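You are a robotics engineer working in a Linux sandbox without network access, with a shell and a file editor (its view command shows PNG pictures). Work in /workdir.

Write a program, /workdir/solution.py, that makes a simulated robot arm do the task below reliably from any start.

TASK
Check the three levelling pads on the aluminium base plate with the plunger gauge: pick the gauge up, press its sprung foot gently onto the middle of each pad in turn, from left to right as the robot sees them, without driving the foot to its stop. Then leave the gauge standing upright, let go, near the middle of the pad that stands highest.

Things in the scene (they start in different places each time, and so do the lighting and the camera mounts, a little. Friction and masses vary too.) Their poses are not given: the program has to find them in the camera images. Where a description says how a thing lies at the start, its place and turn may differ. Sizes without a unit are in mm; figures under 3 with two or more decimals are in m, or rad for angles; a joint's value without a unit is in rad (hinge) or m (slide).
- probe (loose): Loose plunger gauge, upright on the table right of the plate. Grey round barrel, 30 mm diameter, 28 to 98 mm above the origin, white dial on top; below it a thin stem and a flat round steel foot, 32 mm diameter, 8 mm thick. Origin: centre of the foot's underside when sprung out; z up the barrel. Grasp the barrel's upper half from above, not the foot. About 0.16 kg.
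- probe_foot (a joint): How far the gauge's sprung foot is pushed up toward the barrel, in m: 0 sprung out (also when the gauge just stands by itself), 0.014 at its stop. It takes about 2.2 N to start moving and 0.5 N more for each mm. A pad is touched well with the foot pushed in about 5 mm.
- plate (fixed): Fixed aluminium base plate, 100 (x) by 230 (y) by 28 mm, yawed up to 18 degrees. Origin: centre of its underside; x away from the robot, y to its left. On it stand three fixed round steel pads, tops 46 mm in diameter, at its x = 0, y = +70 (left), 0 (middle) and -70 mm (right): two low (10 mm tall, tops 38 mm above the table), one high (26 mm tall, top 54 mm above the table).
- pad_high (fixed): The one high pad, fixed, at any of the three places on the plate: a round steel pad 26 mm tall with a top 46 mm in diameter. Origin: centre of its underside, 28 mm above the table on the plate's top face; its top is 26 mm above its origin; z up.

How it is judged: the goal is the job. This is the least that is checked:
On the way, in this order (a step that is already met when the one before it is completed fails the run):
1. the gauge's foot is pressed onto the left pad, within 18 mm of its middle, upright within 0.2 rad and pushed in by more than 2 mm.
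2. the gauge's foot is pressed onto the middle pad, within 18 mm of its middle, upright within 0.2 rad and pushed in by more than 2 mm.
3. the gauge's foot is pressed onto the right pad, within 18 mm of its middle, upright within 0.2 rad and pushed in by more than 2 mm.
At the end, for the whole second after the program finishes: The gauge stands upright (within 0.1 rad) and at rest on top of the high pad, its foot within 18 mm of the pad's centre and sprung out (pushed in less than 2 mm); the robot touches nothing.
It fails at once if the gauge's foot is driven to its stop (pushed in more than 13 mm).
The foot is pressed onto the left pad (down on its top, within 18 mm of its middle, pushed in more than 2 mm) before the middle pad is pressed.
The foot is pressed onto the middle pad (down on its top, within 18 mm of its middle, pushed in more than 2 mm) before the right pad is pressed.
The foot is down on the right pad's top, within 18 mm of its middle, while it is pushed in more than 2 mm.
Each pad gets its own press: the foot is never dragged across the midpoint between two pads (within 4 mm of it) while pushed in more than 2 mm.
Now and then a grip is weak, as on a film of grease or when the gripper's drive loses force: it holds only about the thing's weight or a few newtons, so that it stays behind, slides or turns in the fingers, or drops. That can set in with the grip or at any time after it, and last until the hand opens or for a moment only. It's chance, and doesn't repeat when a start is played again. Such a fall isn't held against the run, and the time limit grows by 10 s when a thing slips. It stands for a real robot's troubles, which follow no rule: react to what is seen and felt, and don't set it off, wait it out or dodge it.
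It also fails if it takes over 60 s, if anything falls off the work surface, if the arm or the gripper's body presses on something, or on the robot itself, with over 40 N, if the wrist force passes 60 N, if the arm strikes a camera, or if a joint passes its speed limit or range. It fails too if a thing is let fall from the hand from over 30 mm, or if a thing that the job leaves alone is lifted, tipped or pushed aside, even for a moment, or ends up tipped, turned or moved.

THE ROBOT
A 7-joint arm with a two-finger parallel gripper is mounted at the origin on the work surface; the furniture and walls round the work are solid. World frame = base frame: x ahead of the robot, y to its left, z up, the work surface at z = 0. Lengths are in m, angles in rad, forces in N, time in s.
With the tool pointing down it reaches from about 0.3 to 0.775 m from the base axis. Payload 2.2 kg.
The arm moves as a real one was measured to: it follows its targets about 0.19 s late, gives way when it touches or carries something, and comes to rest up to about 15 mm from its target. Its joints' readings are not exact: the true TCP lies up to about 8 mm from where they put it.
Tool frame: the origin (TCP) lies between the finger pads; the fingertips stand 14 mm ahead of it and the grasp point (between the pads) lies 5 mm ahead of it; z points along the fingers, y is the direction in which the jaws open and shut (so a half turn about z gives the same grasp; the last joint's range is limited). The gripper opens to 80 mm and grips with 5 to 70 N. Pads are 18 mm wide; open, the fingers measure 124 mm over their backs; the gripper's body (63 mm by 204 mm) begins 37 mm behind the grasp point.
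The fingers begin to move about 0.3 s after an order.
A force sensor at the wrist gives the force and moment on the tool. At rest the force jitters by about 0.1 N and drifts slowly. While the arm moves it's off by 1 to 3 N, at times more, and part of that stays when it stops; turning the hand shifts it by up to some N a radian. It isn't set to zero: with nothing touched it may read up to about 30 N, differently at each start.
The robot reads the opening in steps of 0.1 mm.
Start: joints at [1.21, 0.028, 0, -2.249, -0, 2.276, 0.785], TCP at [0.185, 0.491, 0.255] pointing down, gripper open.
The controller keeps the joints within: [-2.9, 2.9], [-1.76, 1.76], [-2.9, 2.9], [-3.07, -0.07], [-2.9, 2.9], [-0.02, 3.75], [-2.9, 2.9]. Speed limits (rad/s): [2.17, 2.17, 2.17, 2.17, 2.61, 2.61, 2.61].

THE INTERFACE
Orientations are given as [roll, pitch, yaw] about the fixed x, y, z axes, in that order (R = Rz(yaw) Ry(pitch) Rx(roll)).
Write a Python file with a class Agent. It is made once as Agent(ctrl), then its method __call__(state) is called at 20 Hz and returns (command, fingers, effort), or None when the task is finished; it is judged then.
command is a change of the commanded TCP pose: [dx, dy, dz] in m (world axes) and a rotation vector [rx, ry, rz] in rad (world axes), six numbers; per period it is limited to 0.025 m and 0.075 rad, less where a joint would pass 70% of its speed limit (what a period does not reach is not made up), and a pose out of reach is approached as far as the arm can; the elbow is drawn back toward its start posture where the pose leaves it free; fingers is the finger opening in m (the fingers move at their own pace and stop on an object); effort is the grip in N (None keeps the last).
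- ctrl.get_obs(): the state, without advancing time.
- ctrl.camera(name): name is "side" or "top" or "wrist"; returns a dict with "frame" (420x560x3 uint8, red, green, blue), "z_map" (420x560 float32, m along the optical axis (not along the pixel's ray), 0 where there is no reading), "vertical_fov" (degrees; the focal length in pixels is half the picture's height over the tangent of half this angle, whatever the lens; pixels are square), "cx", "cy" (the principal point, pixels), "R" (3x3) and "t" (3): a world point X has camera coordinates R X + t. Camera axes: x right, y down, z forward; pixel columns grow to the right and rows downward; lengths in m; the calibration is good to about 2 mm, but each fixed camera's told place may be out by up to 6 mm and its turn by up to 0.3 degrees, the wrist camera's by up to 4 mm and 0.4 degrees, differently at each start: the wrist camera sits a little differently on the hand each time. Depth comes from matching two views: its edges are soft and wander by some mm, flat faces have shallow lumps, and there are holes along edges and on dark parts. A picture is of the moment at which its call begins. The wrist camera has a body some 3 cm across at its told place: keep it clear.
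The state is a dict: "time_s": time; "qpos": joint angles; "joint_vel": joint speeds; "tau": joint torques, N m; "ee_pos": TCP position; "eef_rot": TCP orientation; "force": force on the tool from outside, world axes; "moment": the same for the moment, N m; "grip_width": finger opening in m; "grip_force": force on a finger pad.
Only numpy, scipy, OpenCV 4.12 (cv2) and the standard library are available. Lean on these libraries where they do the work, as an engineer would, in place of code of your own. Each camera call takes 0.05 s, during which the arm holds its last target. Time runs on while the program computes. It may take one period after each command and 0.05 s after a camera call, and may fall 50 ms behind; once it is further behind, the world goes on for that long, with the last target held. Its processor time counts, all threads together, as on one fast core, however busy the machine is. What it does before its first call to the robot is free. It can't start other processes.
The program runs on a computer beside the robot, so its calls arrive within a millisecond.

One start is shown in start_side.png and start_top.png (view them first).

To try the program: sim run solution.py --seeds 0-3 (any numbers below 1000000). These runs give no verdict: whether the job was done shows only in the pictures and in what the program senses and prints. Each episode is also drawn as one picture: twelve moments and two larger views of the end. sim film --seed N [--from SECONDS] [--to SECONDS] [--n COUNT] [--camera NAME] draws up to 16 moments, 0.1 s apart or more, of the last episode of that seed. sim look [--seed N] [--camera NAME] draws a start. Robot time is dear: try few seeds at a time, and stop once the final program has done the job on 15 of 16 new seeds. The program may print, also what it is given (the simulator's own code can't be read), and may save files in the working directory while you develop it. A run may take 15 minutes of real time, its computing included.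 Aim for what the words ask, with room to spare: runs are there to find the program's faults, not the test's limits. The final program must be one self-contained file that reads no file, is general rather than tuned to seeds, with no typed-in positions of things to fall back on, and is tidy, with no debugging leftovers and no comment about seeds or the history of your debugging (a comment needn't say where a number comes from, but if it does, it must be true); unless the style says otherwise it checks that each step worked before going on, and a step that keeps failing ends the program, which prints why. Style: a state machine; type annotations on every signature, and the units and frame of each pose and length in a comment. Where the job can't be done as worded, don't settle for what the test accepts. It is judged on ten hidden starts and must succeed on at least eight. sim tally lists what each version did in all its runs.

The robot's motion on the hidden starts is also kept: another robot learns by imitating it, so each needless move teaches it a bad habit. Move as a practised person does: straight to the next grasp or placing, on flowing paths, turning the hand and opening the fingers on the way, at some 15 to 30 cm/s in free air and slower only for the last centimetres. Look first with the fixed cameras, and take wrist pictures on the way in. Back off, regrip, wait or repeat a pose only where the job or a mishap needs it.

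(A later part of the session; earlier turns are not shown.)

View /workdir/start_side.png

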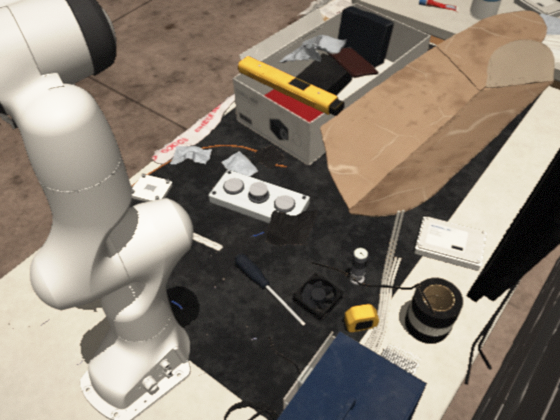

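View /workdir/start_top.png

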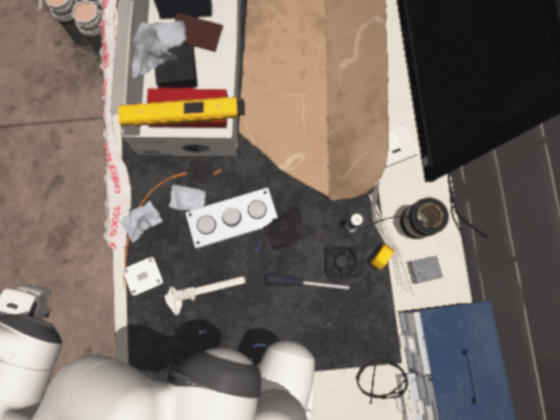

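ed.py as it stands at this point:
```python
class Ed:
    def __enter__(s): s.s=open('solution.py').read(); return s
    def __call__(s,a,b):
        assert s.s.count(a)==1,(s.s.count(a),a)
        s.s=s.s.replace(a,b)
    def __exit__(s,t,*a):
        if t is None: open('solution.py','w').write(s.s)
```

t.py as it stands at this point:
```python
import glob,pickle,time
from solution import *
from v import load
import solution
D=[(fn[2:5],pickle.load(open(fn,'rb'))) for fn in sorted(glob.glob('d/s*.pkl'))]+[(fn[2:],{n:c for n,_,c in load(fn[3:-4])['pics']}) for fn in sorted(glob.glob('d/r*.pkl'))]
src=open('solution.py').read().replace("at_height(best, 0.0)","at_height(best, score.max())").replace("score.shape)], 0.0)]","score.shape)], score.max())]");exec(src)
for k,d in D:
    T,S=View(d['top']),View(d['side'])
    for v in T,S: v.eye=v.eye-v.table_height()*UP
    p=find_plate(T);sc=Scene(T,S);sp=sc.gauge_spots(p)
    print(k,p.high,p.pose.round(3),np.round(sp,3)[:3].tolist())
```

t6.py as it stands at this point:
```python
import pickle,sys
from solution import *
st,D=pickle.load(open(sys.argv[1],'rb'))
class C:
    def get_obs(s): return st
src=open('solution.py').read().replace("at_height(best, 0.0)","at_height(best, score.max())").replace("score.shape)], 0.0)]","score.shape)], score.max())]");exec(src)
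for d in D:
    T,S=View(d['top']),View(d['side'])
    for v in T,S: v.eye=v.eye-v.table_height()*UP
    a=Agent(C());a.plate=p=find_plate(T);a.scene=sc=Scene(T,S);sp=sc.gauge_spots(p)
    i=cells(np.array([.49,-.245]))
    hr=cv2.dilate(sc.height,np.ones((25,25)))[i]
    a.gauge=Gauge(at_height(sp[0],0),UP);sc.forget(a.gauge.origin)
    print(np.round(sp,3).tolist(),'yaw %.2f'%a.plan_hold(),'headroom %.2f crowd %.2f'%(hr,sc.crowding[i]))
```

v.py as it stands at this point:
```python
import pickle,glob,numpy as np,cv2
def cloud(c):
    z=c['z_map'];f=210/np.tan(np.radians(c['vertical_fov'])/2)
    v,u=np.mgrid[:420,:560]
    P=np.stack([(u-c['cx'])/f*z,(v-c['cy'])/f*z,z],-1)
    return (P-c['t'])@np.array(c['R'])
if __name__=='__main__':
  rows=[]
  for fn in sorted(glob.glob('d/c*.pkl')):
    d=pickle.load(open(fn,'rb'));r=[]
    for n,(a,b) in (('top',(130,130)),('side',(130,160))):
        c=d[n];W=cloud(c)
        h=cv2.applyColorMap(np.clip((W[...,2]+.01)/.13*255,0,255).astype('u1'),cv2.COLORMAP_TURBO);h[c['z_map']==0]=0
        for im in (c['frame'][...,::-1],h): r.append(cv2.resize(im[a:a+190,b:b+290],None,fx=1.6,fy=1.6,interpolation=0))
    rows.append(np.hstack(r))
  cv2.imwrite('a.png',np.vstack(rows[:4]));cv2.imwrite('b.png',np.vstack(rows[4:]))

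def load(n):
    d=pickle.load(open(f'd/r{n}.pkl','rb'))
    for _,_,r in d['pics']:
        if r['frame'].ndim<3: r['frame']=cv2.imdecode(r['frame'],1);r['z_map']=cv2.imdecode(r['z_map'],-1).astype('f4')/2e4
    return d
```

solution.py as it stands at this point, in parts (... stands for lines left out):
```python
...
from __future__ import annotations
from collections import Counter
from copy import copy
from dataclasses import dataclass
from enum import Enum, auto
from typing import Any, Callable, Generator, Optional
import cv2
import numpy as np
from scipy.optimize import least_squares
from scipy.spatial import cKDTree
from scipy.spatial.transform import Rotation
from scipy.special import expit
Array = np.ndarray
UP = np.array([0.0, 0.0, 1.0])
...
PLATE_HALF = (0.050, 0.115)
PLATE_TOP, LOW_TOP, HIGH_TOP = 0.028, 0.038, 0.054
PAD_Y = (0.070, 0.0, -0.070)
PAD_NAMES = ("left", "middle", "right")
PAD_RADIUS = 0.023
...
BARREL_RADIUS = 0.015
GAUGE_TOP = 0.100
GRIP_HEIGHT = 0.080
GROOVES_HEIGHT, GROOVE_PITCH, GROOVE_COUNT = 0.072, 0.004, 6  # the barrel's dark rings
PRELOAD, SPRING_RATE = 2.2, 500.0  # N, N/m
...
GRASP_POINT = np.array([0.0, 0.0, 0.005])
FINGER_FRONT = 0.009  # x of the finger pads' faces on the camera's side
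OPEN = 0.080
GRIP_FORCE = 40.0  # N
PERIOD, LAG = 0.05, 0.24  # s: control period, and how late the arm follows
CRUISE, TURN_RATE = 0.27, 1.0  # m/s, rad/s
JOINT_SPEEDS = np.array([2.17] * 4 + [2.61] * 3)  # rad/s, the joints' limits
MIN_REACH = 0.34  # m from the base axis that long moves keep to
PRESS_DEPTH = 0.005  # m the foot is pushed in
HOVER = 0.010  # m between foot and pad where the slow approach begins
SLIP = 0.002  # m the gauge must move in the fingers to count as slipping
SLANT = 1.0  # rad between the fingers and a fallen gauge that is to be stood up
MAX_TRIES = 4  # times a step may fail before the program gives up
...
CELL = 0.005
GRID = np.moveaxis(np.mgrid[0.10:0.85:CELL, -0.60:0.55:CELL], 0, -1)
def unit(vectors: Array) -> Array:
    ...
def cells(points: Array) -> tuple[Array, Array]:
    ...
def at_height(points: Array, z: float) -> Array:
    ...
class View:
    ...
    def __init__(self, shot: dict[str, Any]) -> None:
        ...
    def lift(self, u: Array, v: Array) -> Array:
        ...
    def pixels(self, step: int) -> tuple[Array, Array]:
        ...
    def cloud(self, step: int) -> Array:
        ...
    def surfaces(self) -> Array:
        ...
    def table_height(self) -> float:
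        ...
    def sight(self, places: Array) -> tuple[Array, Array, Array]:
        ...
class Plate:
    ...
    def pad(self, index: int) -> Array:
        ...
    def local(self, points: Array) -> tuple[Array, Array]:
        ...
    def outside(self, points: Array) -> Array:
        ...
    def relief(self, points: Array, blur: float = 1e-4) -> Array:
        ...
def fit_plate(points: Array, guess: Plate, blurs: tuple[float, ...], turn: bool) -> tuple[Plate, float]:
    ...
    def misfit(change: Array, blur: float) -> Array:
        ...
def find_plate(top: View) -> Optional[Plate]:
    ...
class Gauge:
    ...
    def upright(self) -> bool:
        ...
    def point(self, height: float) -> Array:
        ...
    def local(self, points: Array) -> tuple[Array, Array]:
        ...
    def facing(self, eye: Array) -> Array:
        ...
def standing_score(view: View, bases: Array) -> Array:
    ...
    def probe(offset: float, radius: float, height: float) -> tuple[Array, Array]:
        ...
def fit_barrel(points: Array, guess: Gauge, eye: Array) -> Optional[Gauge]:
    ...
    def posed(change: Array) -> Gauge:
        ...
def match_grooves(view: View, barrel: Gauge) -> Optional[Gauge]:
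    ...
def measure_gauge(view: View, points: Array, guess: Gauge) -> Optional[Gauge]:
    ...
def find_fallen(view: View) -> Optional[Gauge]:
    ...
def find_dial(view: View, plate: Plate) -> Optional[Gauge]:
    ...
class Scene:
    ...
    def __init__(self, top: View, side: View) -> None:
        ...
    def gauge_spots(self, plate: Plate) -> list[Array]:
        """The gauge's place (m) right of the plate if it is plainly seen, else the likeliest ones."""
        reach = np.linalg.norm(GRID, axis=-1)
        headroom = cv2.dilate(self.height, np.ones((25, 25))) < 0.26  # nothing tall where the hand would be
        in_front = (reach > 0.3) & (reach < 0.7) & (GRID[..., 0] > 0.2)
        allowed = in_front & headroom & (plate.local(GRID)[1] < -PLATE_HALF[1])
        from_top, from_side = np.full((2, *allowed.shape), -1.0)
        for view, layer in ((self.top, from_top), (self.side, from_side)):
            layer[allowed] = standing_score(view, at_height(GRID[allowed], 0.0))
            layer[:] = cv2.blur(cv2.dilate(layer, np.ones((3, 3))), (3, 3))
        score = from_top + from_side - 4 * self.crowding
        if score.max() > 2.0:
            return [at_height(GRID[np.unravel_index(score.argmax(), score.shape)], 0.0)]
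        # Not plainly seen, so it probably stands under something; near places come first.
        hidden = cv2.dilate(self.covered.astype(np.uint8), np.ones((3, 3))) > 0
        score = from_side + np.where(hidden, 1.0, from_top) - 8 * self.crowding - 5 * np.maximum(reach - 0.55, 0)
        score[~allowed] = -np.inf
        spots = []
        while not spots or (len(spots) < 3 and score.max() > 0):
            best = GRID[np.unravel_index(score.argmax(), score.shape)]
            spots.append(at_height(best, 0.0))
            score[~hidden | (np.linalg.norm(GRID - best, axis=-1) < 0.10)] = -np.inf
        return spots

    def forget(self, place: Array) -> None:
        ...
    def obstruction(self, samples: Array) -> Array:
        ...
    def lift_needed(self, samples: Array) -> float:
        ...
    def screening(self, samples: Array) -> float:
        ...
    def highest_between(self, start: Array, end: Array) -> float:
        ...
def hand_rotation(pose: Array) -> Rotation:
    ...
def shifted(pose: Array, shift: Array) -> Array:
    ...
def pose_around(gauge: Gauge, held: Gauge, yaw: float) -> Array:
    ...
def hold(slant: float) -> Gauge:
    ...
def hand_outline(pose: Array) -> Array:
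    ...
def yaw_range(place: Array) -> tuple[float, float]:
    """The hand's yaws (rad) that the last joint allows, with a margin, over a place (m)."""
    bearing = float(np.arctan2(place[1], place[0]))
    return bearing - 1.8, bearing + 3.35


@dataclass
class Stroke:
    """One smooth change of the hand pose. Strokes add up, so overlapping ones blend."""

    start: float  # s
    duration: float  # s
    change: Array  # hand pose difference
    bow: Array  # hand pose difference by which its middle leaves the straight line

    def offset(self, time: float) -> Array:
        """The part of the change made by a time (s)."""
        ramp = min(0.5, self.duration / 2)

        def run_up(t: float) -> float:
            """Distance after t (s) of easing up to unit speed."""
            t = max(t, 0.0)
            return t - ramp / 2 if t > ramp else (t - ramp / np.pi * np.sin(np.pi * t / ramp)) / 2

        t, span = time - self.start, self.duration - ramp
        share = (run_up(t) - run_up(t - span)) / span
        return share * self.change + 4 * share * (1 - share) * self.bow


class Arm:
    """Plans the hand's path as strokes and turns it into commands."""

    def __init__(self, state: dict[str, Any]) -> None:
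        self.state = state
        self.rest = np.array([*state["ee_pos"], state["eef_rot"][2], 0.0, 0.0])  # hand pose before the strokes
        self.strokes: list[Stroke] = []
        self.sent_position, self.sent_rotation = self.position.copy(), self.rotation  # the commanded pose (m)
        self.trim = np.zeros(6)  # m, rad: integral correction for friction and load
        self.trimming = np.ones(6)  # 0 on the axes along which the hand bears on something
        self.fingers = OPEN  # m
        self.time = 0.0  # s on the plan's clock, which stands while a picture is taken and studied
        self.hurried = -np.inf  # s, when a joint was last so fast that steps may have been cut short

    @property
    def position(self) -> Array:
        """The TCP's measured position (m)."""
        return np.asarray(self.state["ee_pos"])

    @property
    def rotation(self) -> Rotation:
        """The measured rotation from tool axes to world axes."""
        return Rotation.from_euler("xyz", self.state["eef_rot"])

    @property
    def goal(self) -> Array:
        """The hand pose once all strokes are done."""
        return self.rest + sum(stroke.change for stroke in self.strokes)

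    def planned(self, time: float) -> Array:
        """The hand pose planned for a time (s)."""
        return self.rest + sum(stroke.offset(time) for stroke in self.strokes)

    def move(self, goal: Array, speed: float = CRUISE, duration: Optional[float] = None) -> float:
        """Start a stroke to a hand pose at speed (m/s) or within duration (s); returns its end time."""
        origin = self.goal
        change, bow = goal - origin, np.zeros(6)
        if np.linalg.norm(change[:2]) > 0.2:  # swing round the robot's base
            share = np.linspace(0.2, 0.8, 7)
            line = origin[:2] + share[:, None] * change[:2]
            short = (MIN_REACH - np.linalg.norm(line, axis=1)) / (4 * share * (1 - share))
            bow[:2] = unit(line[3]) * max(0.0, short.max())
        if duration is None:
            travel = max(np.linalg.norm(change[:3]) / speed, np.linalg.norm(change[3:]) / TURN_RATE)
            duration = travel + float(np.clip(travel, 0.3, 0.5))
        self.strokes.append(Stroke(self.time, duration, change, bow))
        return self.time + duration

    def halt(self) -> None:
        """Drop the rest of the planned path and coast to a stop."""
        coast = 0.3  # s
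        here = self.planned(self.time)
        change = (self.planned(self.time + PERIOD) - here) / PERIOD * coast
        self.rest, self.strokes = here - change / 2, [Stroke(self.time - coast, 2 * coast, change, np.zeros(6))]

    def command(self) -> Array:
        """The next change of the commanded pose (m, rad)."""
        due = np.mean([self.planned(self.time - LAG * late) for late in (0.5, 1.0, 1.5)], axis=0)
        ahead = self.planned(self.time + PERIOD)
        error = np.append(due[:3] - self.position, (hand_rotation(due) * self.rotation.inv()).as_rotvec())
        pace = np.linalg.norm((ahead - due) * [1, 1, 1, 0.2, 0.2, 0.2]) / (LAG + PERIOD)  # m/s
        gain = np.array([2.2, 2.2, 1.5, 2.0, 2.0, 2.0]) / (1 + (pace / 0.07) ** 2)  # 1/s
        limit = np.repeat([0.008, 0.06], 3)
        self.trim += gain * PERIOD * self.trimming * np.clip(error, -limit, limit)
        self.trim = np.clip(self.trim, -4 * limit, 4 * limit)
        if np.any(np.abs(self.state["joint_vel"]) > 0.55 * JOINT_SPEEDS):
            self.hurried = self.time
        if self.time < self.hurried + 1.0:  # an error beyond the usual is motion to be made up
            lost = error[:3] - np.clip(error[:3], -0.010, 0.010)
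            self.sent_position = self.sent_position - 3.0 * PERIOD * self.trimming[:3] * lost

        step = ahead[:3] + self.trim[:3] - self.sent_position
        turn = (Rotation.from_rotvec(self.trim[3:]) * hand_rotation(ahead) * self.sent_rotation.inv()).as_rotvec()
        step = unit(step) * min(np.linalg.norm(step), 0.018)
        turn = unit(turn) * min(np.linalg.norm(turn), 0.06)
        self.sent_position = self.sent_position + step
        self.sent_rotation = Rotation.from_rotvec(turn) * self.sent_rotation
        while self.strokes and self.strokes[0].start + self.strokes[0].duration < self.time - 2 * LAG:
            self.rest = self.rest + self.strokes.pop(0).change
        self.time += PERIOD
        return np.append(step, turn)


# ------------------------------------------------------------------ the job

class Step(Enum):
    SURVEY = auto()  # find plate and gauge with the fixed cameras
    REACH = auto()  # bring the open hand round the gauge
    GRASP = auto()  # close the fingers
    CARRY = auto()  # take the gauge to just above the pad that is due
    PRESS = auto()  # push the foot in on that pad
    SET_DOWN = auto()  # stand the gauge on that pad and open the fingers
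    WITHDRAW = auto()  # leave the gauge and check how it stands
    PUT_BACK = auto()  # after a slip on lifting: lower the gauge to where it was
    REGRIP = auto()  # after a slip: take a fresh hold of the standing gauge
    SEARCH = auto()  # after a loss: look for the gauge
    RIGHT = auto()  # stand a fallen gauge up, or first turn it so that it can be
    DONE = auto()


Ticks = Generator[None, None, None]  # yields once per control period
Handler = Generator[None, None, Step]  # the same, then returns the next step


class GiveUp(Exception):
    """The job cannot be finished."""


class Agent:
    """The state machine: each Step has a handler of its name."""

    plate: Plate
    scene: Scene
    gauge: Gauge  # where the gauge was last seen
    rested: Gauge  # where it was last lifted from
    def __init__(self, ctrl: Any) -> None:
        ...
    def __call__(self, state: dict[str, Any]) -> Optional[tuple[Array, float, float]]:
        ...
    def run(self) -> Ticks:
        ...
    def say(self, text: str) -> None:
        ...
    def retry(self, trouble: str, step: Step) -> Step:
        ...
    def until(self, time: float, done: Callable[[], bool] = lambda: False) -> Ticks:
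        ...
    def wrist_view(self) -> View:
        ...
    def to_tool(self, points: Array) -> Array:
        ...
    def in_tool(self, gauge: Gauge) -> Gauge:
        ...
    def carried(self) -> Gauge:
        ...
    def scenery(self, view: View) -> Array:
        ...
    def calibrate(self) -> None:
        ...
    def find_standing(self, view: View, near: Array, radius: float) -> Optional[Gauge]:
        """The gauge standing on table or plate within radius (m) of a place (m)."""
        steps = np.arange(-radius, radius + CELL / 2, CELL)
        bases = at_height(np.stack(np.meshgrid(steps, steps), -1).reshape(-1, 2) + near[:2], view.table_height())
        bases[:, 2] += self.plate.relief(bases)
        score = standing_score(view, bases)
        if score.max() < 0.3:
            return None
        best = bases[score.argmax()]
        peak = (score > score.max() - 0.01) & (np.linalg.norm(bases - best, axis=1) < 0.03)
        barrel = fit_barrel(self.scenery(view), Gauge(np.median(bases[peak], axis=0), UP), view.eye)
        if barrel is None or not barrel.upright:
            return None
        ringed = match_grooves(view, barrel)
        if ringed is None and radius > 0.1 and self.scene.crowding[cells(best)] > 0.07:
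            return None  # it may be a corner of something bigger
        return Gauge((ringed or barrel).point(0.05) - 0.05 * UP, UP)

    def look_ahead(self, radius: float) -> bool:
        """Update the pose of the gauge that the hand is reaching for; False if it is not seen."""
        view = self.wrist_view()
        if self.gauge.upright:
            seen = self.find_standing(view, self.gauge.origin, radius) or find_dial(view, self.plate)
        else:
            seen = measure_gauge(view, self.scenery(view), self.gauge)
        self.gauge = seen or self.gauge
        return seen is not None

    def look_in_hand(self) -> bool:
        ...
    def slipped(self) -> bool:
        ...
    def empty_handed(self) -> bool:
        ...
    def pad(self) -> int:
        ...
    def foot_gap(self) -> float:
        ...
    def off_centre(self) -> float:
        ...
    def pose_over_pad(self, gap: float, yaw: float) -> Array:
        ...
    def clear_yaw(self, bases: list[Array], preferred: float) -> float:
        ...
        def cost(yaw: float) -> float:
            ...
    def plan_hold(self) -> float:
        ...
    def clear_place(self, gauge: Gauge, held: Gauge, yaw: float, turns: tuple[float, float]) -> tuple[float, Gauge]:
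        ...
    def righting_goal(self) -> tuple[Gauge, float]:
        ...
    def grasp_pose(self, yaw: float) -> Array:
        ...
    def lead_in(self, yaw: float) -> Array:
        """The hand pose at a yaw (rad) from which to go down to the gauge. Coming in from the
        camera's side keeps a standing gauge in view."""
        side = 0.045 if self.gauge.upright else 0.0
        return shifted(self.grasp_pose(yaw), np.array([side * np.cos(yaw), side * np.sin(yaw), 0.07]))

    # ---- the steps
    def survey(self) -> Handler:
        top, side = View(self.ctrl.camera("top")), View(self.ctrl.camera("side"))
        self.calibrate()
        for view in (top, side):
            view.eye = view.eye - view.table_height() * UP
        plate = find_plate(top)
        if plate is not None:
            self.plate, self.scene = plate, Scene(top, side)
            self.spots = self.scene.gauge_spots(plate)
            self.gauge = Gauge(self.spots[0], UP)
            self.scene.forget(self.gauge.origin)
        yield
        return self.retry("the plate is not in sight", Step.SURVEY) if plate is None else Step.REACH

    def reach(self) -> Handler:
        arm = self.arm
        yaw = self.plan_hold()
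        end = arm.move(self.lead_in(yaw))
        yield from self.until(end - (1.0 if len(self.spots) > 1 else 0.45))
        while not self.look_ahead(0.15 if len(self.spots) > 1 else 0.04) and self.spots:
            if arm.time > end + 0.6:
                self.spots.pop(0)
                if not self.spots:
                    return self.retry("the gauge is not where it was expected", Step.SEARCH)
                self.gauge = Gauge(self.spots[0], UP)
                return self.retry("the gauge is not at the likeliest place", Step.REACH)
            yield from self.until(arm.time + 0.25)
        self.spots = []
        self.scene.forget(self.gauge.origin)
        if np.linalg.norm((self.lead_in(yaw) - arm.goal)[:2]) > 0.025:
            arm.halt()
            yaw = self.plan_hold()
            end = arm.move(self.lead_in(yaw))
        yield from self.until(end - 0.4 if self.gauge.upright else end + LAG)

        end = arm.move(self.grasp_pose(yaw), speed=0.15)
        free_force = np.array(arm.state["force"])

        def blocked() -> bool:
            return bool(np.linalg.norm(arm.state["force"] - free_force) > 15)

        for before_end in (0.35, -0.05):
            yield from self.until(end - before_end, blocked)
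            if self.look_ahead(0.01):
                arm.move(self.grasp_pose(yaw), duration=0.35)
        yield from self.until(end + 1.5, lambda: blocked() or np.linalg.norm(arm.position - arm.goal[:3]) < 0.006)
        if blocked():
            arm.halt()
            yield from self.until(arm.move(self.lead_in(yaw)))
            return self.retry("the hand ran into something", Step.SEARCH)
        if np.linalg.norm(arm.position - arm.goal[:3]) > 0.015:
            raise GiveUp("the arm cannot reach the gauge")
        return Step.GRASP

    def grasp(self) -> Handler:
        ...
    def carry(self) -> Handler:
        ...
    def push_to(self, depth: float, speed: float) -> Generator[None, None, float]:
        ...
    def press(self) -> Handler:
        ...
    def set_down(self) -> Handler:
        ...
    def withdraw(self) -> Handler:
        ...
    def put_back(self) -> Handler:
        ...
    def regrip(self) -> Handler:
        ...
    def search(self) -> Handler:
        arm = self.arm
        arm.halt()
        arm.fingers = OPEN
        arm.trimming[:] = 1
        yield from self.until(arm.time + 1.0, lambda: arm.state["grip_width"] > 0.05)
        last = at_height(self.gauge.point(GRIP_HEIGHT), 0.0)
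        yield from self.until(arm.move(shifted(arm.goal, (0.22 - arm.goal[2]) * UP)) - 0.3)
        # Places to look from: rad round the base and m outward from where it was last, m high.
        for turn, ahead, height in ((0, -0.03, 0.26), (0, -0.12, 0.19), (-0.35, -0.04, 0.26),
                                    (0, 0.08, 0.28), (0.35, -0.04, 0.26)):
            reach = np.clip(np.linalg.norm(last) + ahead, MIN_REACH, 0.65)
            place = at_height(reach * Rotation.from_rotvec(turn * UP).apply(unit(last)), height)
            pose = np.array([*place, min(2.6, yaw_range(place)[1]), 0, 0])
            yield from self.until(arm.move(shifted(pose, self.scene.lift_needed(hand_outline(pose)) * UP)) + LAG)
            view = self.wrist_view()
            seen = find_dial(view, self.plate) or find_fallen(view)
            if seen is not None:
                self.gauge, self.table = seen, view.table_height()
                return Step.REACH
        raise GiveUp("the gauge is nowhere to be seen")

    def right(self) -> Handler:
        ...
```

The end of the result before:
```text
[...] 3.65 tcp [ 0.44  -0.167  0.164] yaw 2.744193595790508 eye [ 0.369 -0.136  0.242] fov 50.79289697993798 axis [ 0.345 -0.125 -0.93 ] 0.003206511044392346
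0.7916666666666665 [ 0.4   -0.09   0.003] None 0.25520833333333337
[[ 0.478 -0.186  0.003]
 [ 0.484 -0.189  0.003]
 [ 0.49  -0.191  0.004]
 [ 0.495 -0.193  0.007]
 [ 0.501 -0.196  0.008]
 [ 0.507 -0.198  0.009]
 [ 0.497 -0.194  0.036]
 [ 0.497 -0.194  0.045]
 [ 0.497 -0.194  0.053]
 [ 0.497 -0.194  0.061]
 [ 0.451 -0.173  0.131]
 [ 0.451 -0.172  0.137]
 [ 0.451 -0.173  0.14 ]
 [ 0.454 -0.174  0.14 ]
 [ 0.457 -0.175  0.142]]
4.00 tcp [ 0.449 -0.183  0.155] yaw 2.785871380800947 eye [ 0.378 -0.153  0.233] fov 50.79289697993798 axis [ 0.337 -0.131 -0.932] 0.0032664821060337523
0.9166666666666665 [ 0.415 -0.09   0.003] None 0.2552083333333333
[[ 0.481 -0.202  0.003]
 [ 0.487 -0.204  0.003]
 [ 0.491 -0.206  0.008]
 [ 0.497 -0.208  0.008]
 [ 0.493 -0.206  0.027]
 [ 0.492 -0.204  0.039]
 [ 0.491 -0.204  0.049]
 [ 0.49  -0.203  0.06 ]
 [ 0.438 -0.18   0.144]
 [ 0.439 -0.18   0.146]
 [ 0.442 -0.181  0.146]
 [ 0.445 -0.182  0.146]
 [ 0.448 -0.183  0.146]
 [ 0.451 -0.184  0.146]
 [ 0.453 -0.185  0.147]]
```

```bash
cd /workdir && cp solution.py old.py && python3 - <<'P'
from ed import Ed
with Ed() as rep:
    i=rep.s.index("        score = standing_score(view, bases)\n        if score.max() < 0.3");j=rep.s.index("    def look_ahead")
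    rep(rep.s[i:j],'''        score, points = standing_score(view, bases), self.scenery(view)
        for _ in range(5):  # a gauge that is partly hidden may score less than other things
            if score.max() < 0.3:
                break
            best = bases[score.argmax()]
            around = np.linalg.norm(bases - best, axis=1) < 0.035
            peak = around & (score > score.max() - 0.01)
            score[around] = 0
            barrel = fit_barrel(points, Gauge(np.median(bases[peak], axis=0), UP), view.eye)
            if barrel is None or not barrel.upright:
                continue
            ringed = match_grooves(view, barrel)
            if ringed or radius < 0.1 or self.scene.crowding[cells(best)] < 0.12:  # else a bigger thing's corner
                return Gauge((ringed or barrel).point(0.05) - 0.05 * UP, UP)
        return None

''')
    rep('''        """The hand pose at a yaw (rad) from which to go down to the gauge. Coming in from the
        camera's side keeps a standing gauge in view."""
        side = 0.045 if self.gauge.upright else 0.0
        return shifted(self.grasp_pose(yaw), np.array([side * np.cos(yaw), side * np.sin(yaw), 0.07]))''',
'''        """The hand pose at a yaw (rad) from which to go down to the gauge. Coming in from the
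        camera's side, and low if the gauge is under something, keeps a standing gauge in view."""
        side, rise = 0.0, 0.07  # m
        if self.gauge.upright:
            side, rise = 0.045, 0.05 if self.scene.covered[cells(self.gauge.origin)] else rise
        return shifted(self.grasp_pose(yaw), np.array([side * np.cos(yaw), side * np.sin(yaw), rise]))''')
    rep("- 5 * np.maximum(reach - 0.55, 0)","- 20 * np.maximum(reach - 0.56, 0)")
    rep('''            self.gauge = Gauge(self.spots[0], UP)
            self.scene.forget''','''            self.gauge = self.rested = Gauge(self.spots[0], UP)
            self.scene.forget''')
    rep('''                if not self.spots:
                    return''','''                if not self.spots:
                    self.gauge = self.rested
                    return''')
    rep("rested: Gauge  # where it was last lifted from","rested: Gauge  # where it last stood, as far as is known")
    rep("seen = find_dial(view, self.plate) or find_fallen(view)","seen = find_dial(view, self.plate) or find_fallen(view) or self.find_standing(view, last, 0.15)")
P
python3 t.py | grep '\], \['; python3 t6.py d/m1.pkl
cat > t10.py <<'P'
from solution import *
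from v import load
import glob,time
np.set_printoptions(linewidth=250,suppress=True,precision=3)
class C:
    def get_obs(s): return s.st
    def camera(s,n): return s.c
for fn in sorted(glob.glob('d/r*.pkl')):
    d=load(fn[3:-4]);P=d['pics']
    c=C();c.st=P[0][1]
    a=Agent(c);F={n:r for n,_,r in P};T,S=View(F['top']),View(F['side'])
    for v in T,S: v.eye=v.eye-v.table_height()*UP
    a.plate=find_plate(T);a.scene=Scene(T,S);a.mount_error=d['mount'];sp=a.scene.gauge_spots(a.plate)[0]
    out=[];tm=0
    for n,st,r in P:
        if n!='wrist' or st['time_s']<1: continue
        if st['grip_width']<.07 and fn!='x' and st['time_s']<8: continue
        if st['grip_width']<.07: continue
        c.st,c.c=st,r;v=a.wrist_view();t=time.process_time()
        g=a.find_standing(v,sp if st['time_s']<7 else st['ee_pos'],.15);tm=max(tm,time.process_time()-t)
        out.append('%.1f:%s'%(st['time_s'],'-' if g is None else (g.origin*1e3).round().astype(int)))
    print(fn,sp,'%.2f'%tm,' '.join(out))
P
OMP_NUM_THREADS=1 python3 t10.py
```

```text
s00 1 [ 0.429  0.176 -0.211 -0.001] [[0.5, -0.12, 1.676], [0.455, -0.27, 1.287], [0.57, -0.045, 0.39]]
s06 1 [ 0.444  0.193 -0.009 -0.001] [[0.48, -0.225, 2.458], [0.54, -0.12, 1.083], [0.585, -0.03, 0.239]]
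s12 0 [ 0.422  0.093 -0.125 -0.   ] [[0.49, -0.27, 1.75], [0.535, -0.165, 1.0], [0.55, -0.065, 0.833]]
s14 1 [ 0.482  0.2    0.238 -0.001] [[0.51, -0.18, 1.583], [0.44, -0.285, 1.375], [0.555, -0.09, 0.941]]
r0.pkl 1 [ 0.43   0.176 -0.209 -0.001] [[0.495, -0.13, 1.667], [0.46, -0.27, 1.417], [0.56, -0.05, 0.585]]
r101.pkl 2 [ 0.531  0.226  0.146 -0.001] [[0.455, -0.25, 1.625], [0.535, -0.115, 1.083], [0.555, -0.245, 0.192]]
r14.pkl 1 [ 0.482  0.199  0.236 -0.   ] [[0.445, -0.285, 1.792], [0.51, -0.18, 1.583], [0.555, -0.085, 1.012]]
r205.pkl 0 [ 0.483  0.009 -0.104 -0.001] [[0.485, -0.24, 2.292], [0.53, -0.115, 1.083]]
r307.pkl 2 [0.424 0.273 0.259 0.   ] [[0.495, -0.205, 1.801], [0.535, -0.11, 1.083], [0.59, -0.025, 0.376]]
[[0.495, -0.205, 1.801], [0.535, -0.11, 1.042], [0.59, -0.025, 0.376]] yaw 2.80 headroom 0.21 crowd 0.07
[[0.49, -0.2, 1.833], [0.555, -0.075, 1.124]] yaw 2.90 headroom 0.21 crowd 0.06
[[0.495, -0.205, 1.87], [0.56, -0.065, 1.008]] yaw 2.90 headroom 0.21 crowd 0.05
[[0.49, -0.205, 1.796], [0.535, -0.115, 1.139], [0.59, -0.03, 0.426]] yaw 2.90 headroom 0.21 crowd 0.07
[[0.51, -0.19, 1.597], [0.445, -0.28, 1.315], [0.55, -0.085, 0.917]] yaw 2.60 headroom 0.21 crowd 0.02
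[[0.5, -0.195, 1.833], [0.445, -0.28, 1.315], [0.555, -0.07, 0.944]] yaw 2.90 headroom 0.21 crowd 0.05
[[0.495, -0.205, 1.792], [0.555, -0.075, 0.957]] yaw 2.90 headroom 0.21 crowd 0.06
[[0.495, -0.2, 1.75], [0.55, -0.095, 1.125], [0.605, -0.01, 0.047]] yaw 2.70 headroom 0.21 crowd 0.03
[[0.495, -0.2, 1.708], [0.445, -0.29, 1.139], [0.54, -0.11, 1.014]] yaw 2.90 headroom 0.21 crowd 0.05
[[0.51, -0.19, 1.685], [0.45, -0.275, 1.278], [0.55, -0.085, 1.042]] yaw 2.60 headroom 0.21 crowd 0.05
d/r0.pkl [ 0.495 -0.13   0.   ] 0.02 2.4:- 2.7:- 3.0:[ 514 -135    4] 3.9:[ 514 -134    4] 4.3:[ 515 -133    4] 18.6:[429 170  57]
d/r10.pkl [ 0.405 -0.225  0.   ] 0.02 3.1:[ 408 -236    2] 3.9:[ 409 -234    1] 4.3:[ 410 -233    1] 23.4:[450  51  54]
d/r101.pkl [ 0.455 -0.25   0.   ] 0.02 2.7:- 3.0:- 3.4:[ 457 -250    4] 3.7:[ 457 -250    4] 4.5:[ 458 -248    4] 4.9:[ 458 -248    4] 18.7:[546 153  58]
d/r103.pkl [ 0.29  -0.315  0.   ] 0.03 3.3:[ 296 -333    2] 4.2:[ 298 -333    2] 4.7:[ 299 -333    2] 20.9:[510 139  57]
d/r105.pkl [ 0.395 -0.18   0.   ] 0.02 2.9:[ 394 -187    5] 3.7:[ 395 -187    4] 4.1:[ 396 -186    3] 17.6:[482 145  58]
d/r13.pkl [ 0.415 -0.17   0.   ] 0.03 2.9:[ 412 -178    4] 3.7:[ 413 -177    4] 4.1:[ 414 -176    4] 9.5:- 12.2:- 13.5:- 13.9:- 22.5:- 23.2:- 24.5:- 24.9:- 34.0:[380  56   5] 34.3:[380  57   5] 35.2:[378  60   4] 35.6:[379  61   3] 48.5:[542 125  59]
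d/r14.pkl [ 0.445 -0.285  0.   ] 0.02 3.4:[ 519 -190    3] 5.1:[ 520 -186    4] 5.5:- 19.5:[489 186  59]
d/r16.pkl [ 0.44  -0.265  0.   ] 0.02 3.3:[ 447 -263    5] 4.0:[ 449 -261    5] 4.4:[ 449 -260    5] 19.0:[534  97  59]
d/r18.pkl [ 0.4   -0.235  0.   ] 0.02 3.2:[ 406 -248    6] 4.0:[ 409 -246    6] 4.4:[ 410 -245    5] 10.0:[448  -7   7] 10.6:[447  -6   7] 11.5:[448  -3   5] 11.9:[448  -2   5] 23.9:[472 174  59]
d/r19.pkl [ 0.425 -0.195  0.   ] 0.02 3.0:- 3.1:[ 425 -209    3] 3.9:[ 427 -207    3] 4.3:[ 428 -206    2] 23.6:[437 317  59]
d/r2.pkl [ 0.385 -0.185  0.   ] 0.02 2.9:- 3.0:[ 389 -194    3] 3.8:[ 391 -193    2] 4.2:[ 392 -192    2] 9.4:- 9.8:- 10.7:- 11.1:- 25.6:[541 202  58]
d/r20.pkl [ 0.41  -0.195  0.   ] 0.05 3.0:[ 408 -201    4] 3.8:[ 409 -199    4] 4.2:[ 410 -198    4] 9.7:- 10.7:- 12.0:- 13.5:- 15.0:-
d/r205.pkl [ 0.485 -0.24   0.   ] 0.02 2.6:- 3.0:- 3.4:[ 492 -250    4] 4.2:[ 493 -248    4] 4.6:[ 494 -247    4] 24.6:[495  73  57]
d/r207.pkl [ 0.41 -0.3   0.  ] 0.02 3.3:- 3.7:[ 409 -317    3] 4.5:[ 411 -316    2] 5.0:[ 412 -316    2] 25.4:[529 105  56]
d/r21.pkl [ 0.405 -0.2    0.   ] 0.02 3.0:[ 409 -208    4] 3.9:[ 411 -206    3] 4.3:[ 412 -205    3] 9.9:[477  25   6] 10.2:[477  26   6] 11.0:[477  29   3] 11.4:[477  29   3] 23.1:[514  88  60]
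d/r3.pkl [ 0.455 -0.16   0.   ] 0.02 2.9:[ 454 -161    5] 3.7:[ 455 -160    5] 4.1:[ 456 -159    5] 7.9:[ 458 -168    7] 8.3:[ 459 -167    7] 9.1:[ 460 -163    4] 9.5:[ 460 -162    4] 21.5:[473  40  58]
d/r307.pkl [ 0.495 -0.205  0.   ] 0.02 2.6:- 3.0:- 3.3:[ 506 -206    3] 3.6:[ 506 -206    3] 4.0:[ 506 -206    3] 4.3:[ 506 -206    3] 4.7:[ 505 -204    3]
d/r4.pkl [ 0.355 -0.325  0.   ] 0.02 3.4:- 3.5:[ 365 -327    0] 4.3:[ 367 -326    0] 4.7:[ 367 -325    0] 20.2:[488 309  56]
d/r7.pkl [ 0.425 -0.175  0.   ] 0.02 2.9:[ 427 -185    4] 3.1:[ 427 -185    4] 3.8:[ 428 -182    4] 4.2:[ 429 -182    3] 16.1:[448 -19  57]
```

```bash
cd /workdir && python3 - <<'P'
from ed import Ed
with Ed() as rep:
    rep("(len(spots) < 3 and score.max() > 0):","(len(spots) < 3 and score.max() > 0.6):")
    rep('''        side, rise = 0.0, 0.07  # m
        if self.gauge.upright:
            side, rise = 0.045, 0.05 if self.scene.covered[cells(self.gauge.origin)] else rise
''','''        side = 0.045 if self.gauge.upright else 0.0  # m
        rise = 0.05 if self.gauge.upright and self.scene.covered[cells(self.gauge.origin)] else 0.07  # m
''')
P
awk 'length>120' solution.py; sim run solution.py --seeds 307,205,14 | grep -v -E '  (SURVEY|CARRY|PRESS|WITHDRAW|SET_DOWN)$'
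```

```text
seed 307: ran (19.74 s, 0.14 s of it while the program computed)
  peaks (forces smoothed over 0.04 s; joint_speed as a share of its limit): {'wrist_N': 4.04, 'joint_speed': 0.67}
  printed:
      0.3 s  REACH
      5.0 s  GRASP
     11.0 s  left pad checked: foot in 4.7 mm, 1.7 mm from the middle
     13.7 s  middle pad checked: foot in 4.9 mm, 1.7 mm from the middle
     16.5 s  right pad checked: foot in 4.7 mm, 3.0 mm from the middle
     18.4 s  done: the gauge stands on the right pad, 2.0 mm from the middle
seed 205: ran (20.87 s, 0.12 s of it while the program computed)
  peaks (forces smoothed over 0.04 s; joint_speed as a share of its limit): {'wrist_N': 4.42, 'joint_speed': 0.63}
  printed:
      0.3 s  REACH
      5.0 s  GRASP
      9.9 s  left pad checked: foot in 4.9 mm, 2.8 mm from the middle
     12.8 s  middle pad checked: foot in 4.4 mm, 1.4 mm from the middle
     15.5 s  right pad checked: foot in 4.7 mm, 1.4 mm from the middle
     19.5 s  done: the gauge stands on the left pad, 1.4 mm from the middle
seed 14: ran (21.11 s, 0.11 s of it while the program computed)
  peaks (forces smoothed over 0.04 s; joint_speed as a share of its limit): {'wrist_N': 4.42, 'joint_speed': 0.66}
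  printed:
      0.3 s  REACH
      5.2 s  GRASP
     10.7 s  left pad checked: foot in 5.0 mm, 1.4 mm from the middle
     13.4 s  middle pad checked: foot in 4.9 mm, 0.6 mm from the middle
     16.3 s  right pad checked: foot in 4.9 mm, 2.3 mm from the middle
     19.8 s  done: the gauge stands on the middle pad, 3.1 mm from the middle
seed 14 drawn, picture: /workdir/pics/film_85_14.png
seed 205 drawn, picture: /workdir/pics/film_85_205.png
seed 307 drawn, picture: /workdir/pics/film_85_307.png
3 run
```

```bash
cd /workdir && md5sum solution.py; sim run solution.py --seeds 400-403 | grep -v -E '  (SURVEY|CARRY|PRESS|WITHDRAW|SET_DOWN)$|printed'
```

```text
56a2dff2b8060180aff0e6a01a554723  solution.py
seed 400: ran (22.15 s, 0.15 s of it while the program computed)
  peaks (forces smoothed over 0.04 s; joint_speed as a share of its limit): {'wrist_N': 4.06, 'joint_speed': 0.61}
      0.3 s  REACH
      4.6 s  GRASP
     11.2 s  left pad checked: foot in 4.9 mm, 3.0 mm from the middle
     14.1 s  middle pad checked: foot in 4.8 mm, 1.6 mm from the middle
     16.9 s  right pad checked: foot in 4.8 mm, 2.3 mm from the middle
     20.8 s  done: the gauge stands on the left pad, 1.0 mm from the middle
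seed 401: ran (20.67 s, 0.12 s of it while the program computed)
  peaks (forces smoothed over 0.04 s; joint_speed as a share of its limit): {'wrist_N': 4.24, 'joint_speed': 0.57}
      0.3 s  REACH
      4.4 s  GRASP
     10.2 s  left pad checked: foot in 4.7 mm, 2.7 mm from the middle
     13.0 s  middle pad checked: foot in 4.8 mm, 1.4 mm from the middle
     15.8 s  right pad checked: foot in 4.8 mm, 1.5 mm from the middle
     19.3 s  done: the gauge stands on the middle pad, 1.6 mm from the middle
seed 402: ran (22.83 s, 0.13 s of it while the program computed)
  peaks (forces smoothed over 0.04 s; joint_speed as a share of its limit): {'wrist_N': 4.15, 'joint_speed': 0.68}
      0.3 s  REACH
      5.0 s  GRASP
     12.2 s  left pad checked: foot in 4.7 mm, 4.1 mm from the middle
     15.1 s  middle pad checked: foot in 4.8 mm, 0.8 mm from the middle
     18.0 s  right pad checked: foot in 4.8 mm, 0.9 mm from the middle
     21.5 s  done: the gauge stands on the middle pad, 1.1 mm from the middle
seed 403: ran (21.4 s, 0.15 s of it while the program computed)
  peaks (forces smoothed over 0.04 s; joint_speed as a share of its limit): {'wrist_N': 4.2, 'joint_speed': 0.67}
      0.3 s  REACH
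      5.1 s  GRASP
     10.4 s  left pad checked: foot in 4.6 mm, 1.7 mm from the middle
     13.3 s  middle pad checked: foot in 4.9 mm, 1.8 mm from the middle
     16.1 s  right pad checked: foot in 5.0 mm, 2.3 mm from the middle
     20.1 s  done: the gauge stands on the left pad, 1.8 mm from the middle
seed 400 drawn, picture: /workdir/pics/film_89_400.png
seed 401 drawn, picture: /workdir/pics/film_89_401.png
seed 402 drawn, picture: /workdir/pics/film_89_402.png
seed 403 drawn, picture: /workdir/pics/film_89_403.png
4 run
```

```bash
cd /workdir && sim run solution.py --seeds 404-407 | grep -v -E '  (SURVEY|CARRY|PRESS|WITHDRAW|SET_DOWN)$|printed'
```

```text
seed 404: ran (20.78 s, 0.18 s of it while the program computed)
  peaks (forces smoothed over 0.04 s; joint_speed as a share of its limit): {'wrist_N': 3.74, 'joint_speed': 0.49}
      0.4 s  REACH
      5.4 s  GRASP
     12.1 s  left pad checked: foot in 4.9 mm, 2.2 mm from the middle
     14.8 s  middle pad checked: foot in 4.5 mm, 1.9 mm from the middle
     17.5 s  right pad checked: foot in 4.8 mm, 3.0 mm from the middle
     19.4 s  done: the gauge stands on the right pad, 3.5 mm from the middle
seed 405: ran (25.38 s, 0.13 s of it while the program computed)
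  peaks (forces smoothed over 0.04 s; joint_speed as a share of its limit): {'wrist_N': 4.02, 'joint_speed': 0.66}
      0.3 s  REACH
      5.1 s  GRASP
     10.4 s  the gauge slid in the fingers
     10.8 s  REGRIP
     11.7 s  GRASP
     14.9 s  left pad checked: foot in 4.8 mm, 3.0 mm from the middle
     17.7 s  middle pad checked: foot in 4.8 mm, 1.8 mm from the middle
     20.5 s  right pad checked: foot in 4.8 mm, 2.6 mm from the middle
     24.0 s  done: the gauge stands on the middle pad, 3.1 mm from the middle
seed 406: ran (21.57 s, 0.17 s of it while the program computed)
  peaks (forces smoothed over 0.04 s; joint_speed as a share of its limit): {'wrist_N': 4.45, 'joint_speed': 0.69}
      0.4 s  REACH
      5.1 s  GRASP
     10.6 s  left pad checked: foot in 4.7 mm, 2.2 mm from the middle
     13.5 s  middle pad checked: foot in 5.1 mm, 2.0 mm from the middle
     16.2 s  right pad checked: foot in 5.0 mm, 3.8 mm from the middle
     20.2 s  done: the gauge stands on the left pad, 1.6 mm from the middle
seed 407: ran (22.08 s, 0.13 s of it while the program computed)
  peaks (forces smoothed over 0.04 s; joint_speed as a share of its limit): {'wrist_N': 3.99, 'joint_speed': 0.69}
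      0.3 s  REACH
      5.1 s  GRASP
     11.7 s  left pad checked: foot in 4.6 mm, 2.9 mm from the middle
     14.4 s  middle pad checked: foot in 4.8 mm, 1.0 mm from the middle
     17.3 s  right pad checked: foot in 5.1 mm, 1.9 mm from the middle
     20.7 s  done: the gauge stands on the middle pad, 0.9 mm from the middle
seed 404 drawn, picture: /workdir/pics/film_93_404.png
seed 405 drawn, picture: /workdir/pics/film_93_405.png
seed 406 drawn, picture: /workdir/pics/film_93_406.png
seed 407 drawn, picture: /workdir/pics/film_93_407.png
4 run
```

```bash
cd /workdir && sim run solution.py --seeds 408-411 | grep -v -E '  (SURVEY|CARRY|PRESS|WITHDRAW|SET_DOWN)$|printed'
```

```text
seed 408: ran (19.69 s, 0.14 s of it while the program computed)
  peaks (forces smoothed over 0.04 s; joint_speed as a share of its limit): {'wrist_N': 3.75, 'joint_speed': 0.68}
      0.3 s  REACH
      5.1 s  GRASP
     10.9 s  left pad checked: foot in 4.9 mm, 2.7 mm from the middle
     13.7 s  middle pad checked: foot in 4.6 mm, 2.5 mm from the middle
     16.4 s  right pad checked: foot in 4.5 mm, 3.2 mm from the middle
     18.3 s  done: the gauge stands on the right pad, 2.4 mm from the middle
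seed 409: ran (25.69 s, 0.14 s of it while the program computed)
  peaks (forces smoothed over 0.04 s; joint_speed as a share of its limit): {'wrist_N': 4.12, 'joint_speed': 0.65}
      0.3 s  REACH
      4.5 s  GRASP
      6.1 s  the gauge slid on lifting
      6.1 s  PUT_BACK
      8.6 s  REGRIP
      9.4 s  GRASP
     14.8 s  left pad checked: foot in 5.0 mm, 2.2 mm from the middle
     17.6 s  middle pad checked: foot in 5.0 mm, 1.5 mm from the middle
     20.3 s  right pad checked: foot in 4.8 mm, 3.2 mm from the middle
     24.3 s  done: the gauge stands on the left pad, 0.8 mm from the middle
seed 410: ran (19.74 s, 0.14 s of it while the program computed)
  peaks (forces smoothed over 0.04 s; joint_speed as a share of its limit): {'wrist_N': 3.93, 'joint_speed': 0.53}
      0.3 s  REACH
      4.5 s  GRASP
     10.9 s  left pad checked: foot in 4.7 mm, 1.6 mm from the middle
     13.7 s  middle pad checked: foot in 4.7 mm, 1.7 mm from the middle
     16.5 s  right pad checked: foot in 4.7 mm, 4.5 mm from the middle
     18.4 s  done: the gauge stands on the right pad, 3.4 mm from the middle
seed 411: ran (23.08 s, 0.13 s of it while the program computed)
  peaks (forces smoothed over 0.04 s; joint_speed as a share of its limit): {'wrist_N': 4.44, 'joint_speed': 0.68}
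      0.3 s  REACH
      5.2 s  GRASP
     12.1 s  left pad checked: foot in 4.9 mm, 3.9 mm from the middle
     15.0 s  middle pad checked: foot in 4.8 mm, 2.2 mm from the middle
     17.7 s  right pad checked: foot in 4.7 mm, 2.1 mm from the middle
     21.7 s  done: the gauge stands on the left pad, 0.7 mm from the middle
seed 408 drawn, picture: /workdir/pics/film_97_408.png
seed 409 drawn, picture: /workdir/pics/film_97_409.png
seed 410 drawn, picture: /workdir/pics/film_97_410.png
seed 411 drawn, picture: /workdir/pics/film_97_411.png
4 run
```

```bash
cd /workdir && sim run solution.py --seeds 412-415 | grep -v -E '  (SURVEY|CARRY|PRESS|WITHDRAW|SET_DOWN)$|printed'; python3 - <<'P'
import cv2,glob,numpy as np
ims=[]
for s in range(400,416):
    f=sorted(glob.glob(f'pics/film_*_{s}.png'))[-1];im=cv2.resize(cv2.imread(f)[675:,:600],(440,330));cv2.putText(im,str(s),(5,50),0,1,(0,255,255),2);ims.append(im)
cv2.imwrite('a.png',np.vstack([np.hstack(ims[i:i+4]) for i in range(0,16,4)]))
P
sim tally | tail -14; md5sum solution.py
```

View /workdir/a.png

```text
seed 412: ran (20.39 s, 0.14 s of it while the program computed)
  peaks (forces smoothed over 0.04 s; joint_speed as a share of its limit): {'wrist_N': 4.03, 'joint_speed': 0.49}
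      0.3 s  REACH
      4.5 s  GRASP
     10.1 s  left pad checked: foot in 4.9 mm, 1.6 mm from the middle
     12.8 s  middle pad checked: foot in 5.2 mm, 3.0 mm from the middle
     15.5 s  right pad checked: foot in 4.2 mm, 0.6 mm from the middle
     19.0 s  done: the gauge stands on the middle pad, 1.8 mm from the middle
seed 413: ran (20.56 s, 0.16 s of it while the program computed)
  peaks (forces smoothed over 0.04 s; joint_speed as a share of its limit): {'wrist_N': 4.19, 'joint_speed': 0.69}
      0.4 s  REACH
      4.7 s  GRASP
     10.0 s  left pad checked: foot in 5.2 mm, 2.4 mm from the middle
     12.9 s  middle pad checked: foot in 4.7 mm, 2.0 mm from the middle
     15.7 s  right pad checked: foot in 4.9 mm, 1.4 mm from the middle
     19.2 s  done: the gauge stands on the middle pad, 0.9 mm from the middle
seed 414: ran (21.15 s, 0.15 s of it while the program computed)
  peaks (forces smoothed over 0.04 s; joint_speed as a share of its limit): {'wrist_N': 3.89, 'joint_speed': 0.66}
      0.3 s  REACH
      4.8 s  GRASP
     10.7 s  left pad checked: foot in 4.7 mm, 4.2 mm from the middle
     13.4 s  middle pad checked: foot in 4.9 mm, 1.4 mm from the middle
     16.3 s  right pad checked: foot in 5.0 mm, 1.4 mm from the middle
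     19.8 s  done: the gauge stands on the middle pad, 1.6 mm from the middle
seed 415: ran (21.42 s, 0.12 s of it while the program computed)
  peaks (forces smoothed over 0.04 s; joint_speed as a share of its limit): {'wrist_N': 4.44, 'joint_speed': 0.66}
      0.3 s  REACH
      5.1 s  GRASP
     10.5 s  left pad checked: foot in 5.0 mm, 1.3 mm from the middle
     13.3 s  middle pad checked: foot in 4.9 mm, 2.2 mm from the middle
     16.0 s  right pad checked: foot in 4.9 mm, 1.5 mm from the middle
     20.1 s  done: the gauge stands on the left pad, 0.6 mm from the middle
seed 412 drawn, picture: /workdir/pics/film_101_412.png
seed 413 drawn, picture: /workdir/pics/film_101_413.png
seed 414 drawn, picture: /workdir/pics/film_101_414.png
seed 415 drawn, picture: /workdir/pics/film_101_415.png
4 run
versions 1-8: 40 runs
version 9, dev.py: 3 runs, on seeds 13,18,20; peak wrist force 25 N, highest fall 72 mm, largest shift of a thing to be left alone 0 mm
version 10, dev.py: 2 runs, on seeds 13,21; peak wrist force 4 N, highest fall 82 mm, largest shift of a thing to be left alone 0 mm
version 11, dev.py: 1 runs, on seeds 3; peak wrist force 4 N, highest fall 4 mm, largest shift of a thing to be left alone 0 mm
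version 12, dev.py: 1 runs, on seeds 19; peak wrist force 14 N, highest fall 14 mm, largest shift of a thing to be left alone 0 mm
version 13, solution.py: 8 runs, on seeds 100-107; peak wrist force 5 N, highest fall 0 mm, largest shift of a thing to be left alone 0 mm
version 14, dev.py: 3 runs, on seeds 101,103,105; peak wrist force 6 N, highest fall 0 mm, largest shift of a thing to be left alone 0 mm
version 15, dev.py: 5 runs, on seeds 0,101,103,205,207; peak wrist force 5 N, highest fall 0 mm, largest shift of a thing to be left alone 0 mm
version 16, solution.py: 8 runs, on seeds 200-207; peak wrist force 51 N, highest fall 0 mm, largest shift of a thing to be left alone 0 mm
version 17, shots.py: 2 runs, on seeds 205,307; peak wrist force 0 N, highest fall 0 mm, largest shift of a thing to be left alone 0 mm
version 18, solution.py: 8 runs, on seeds 300-307; peak wrist force 5 N, highest fall 0 mm, largest shift of a thing to be left alone 0 mm
version 19, dev.py: 1 runs, on seeds 307; peak wrist force 1 N, highest fall 0 mm, largest shift of a thing to be left alone 0 mm
version 20, solution.py as it stands: 19 runs, on seeds 14,205,307,400-415; peak wrist force 4 N, highest fall 2 mm, largest shift of a thing to be left alone 0 mm
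56a2dff2b8060180aff0e6a01a554723  solution.py
```

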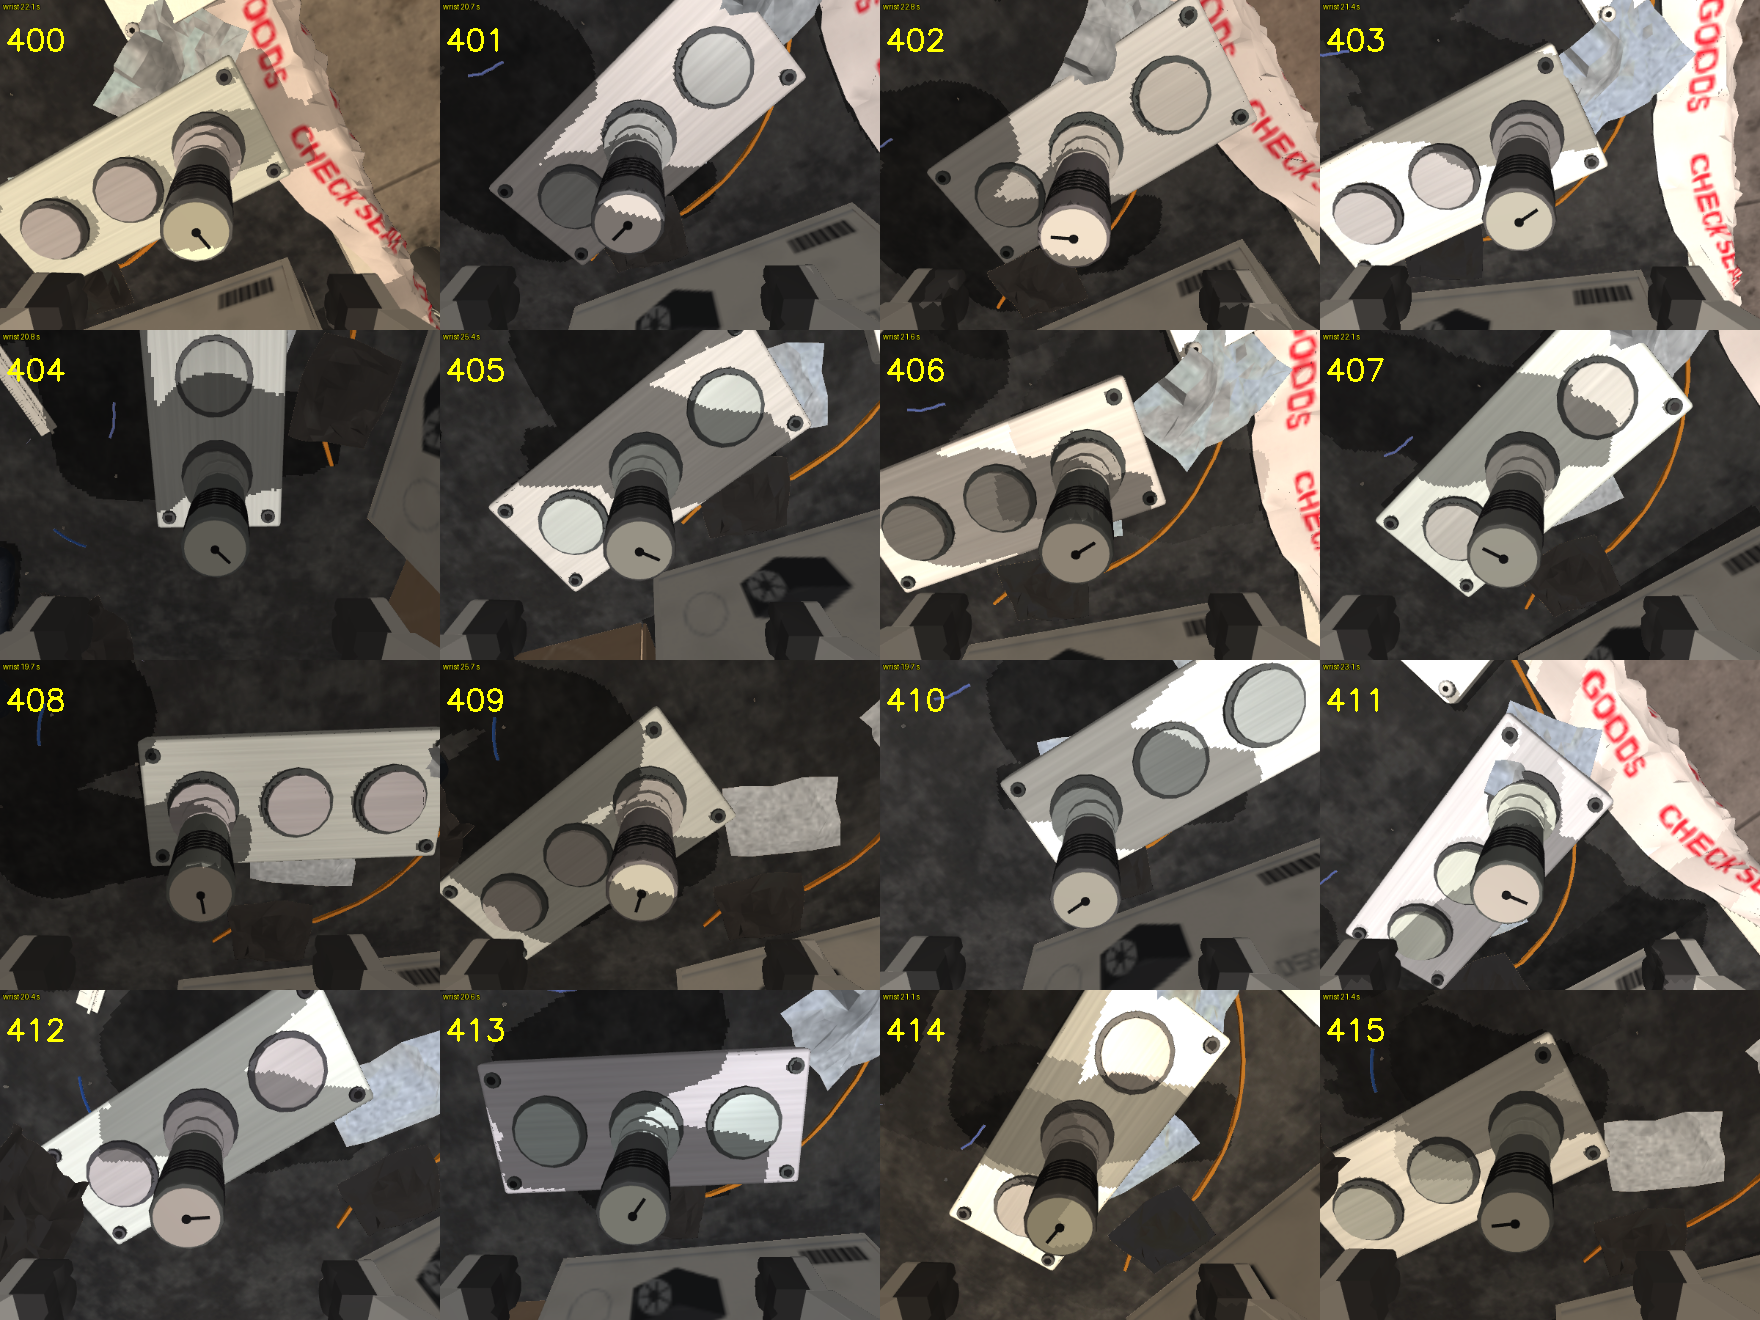

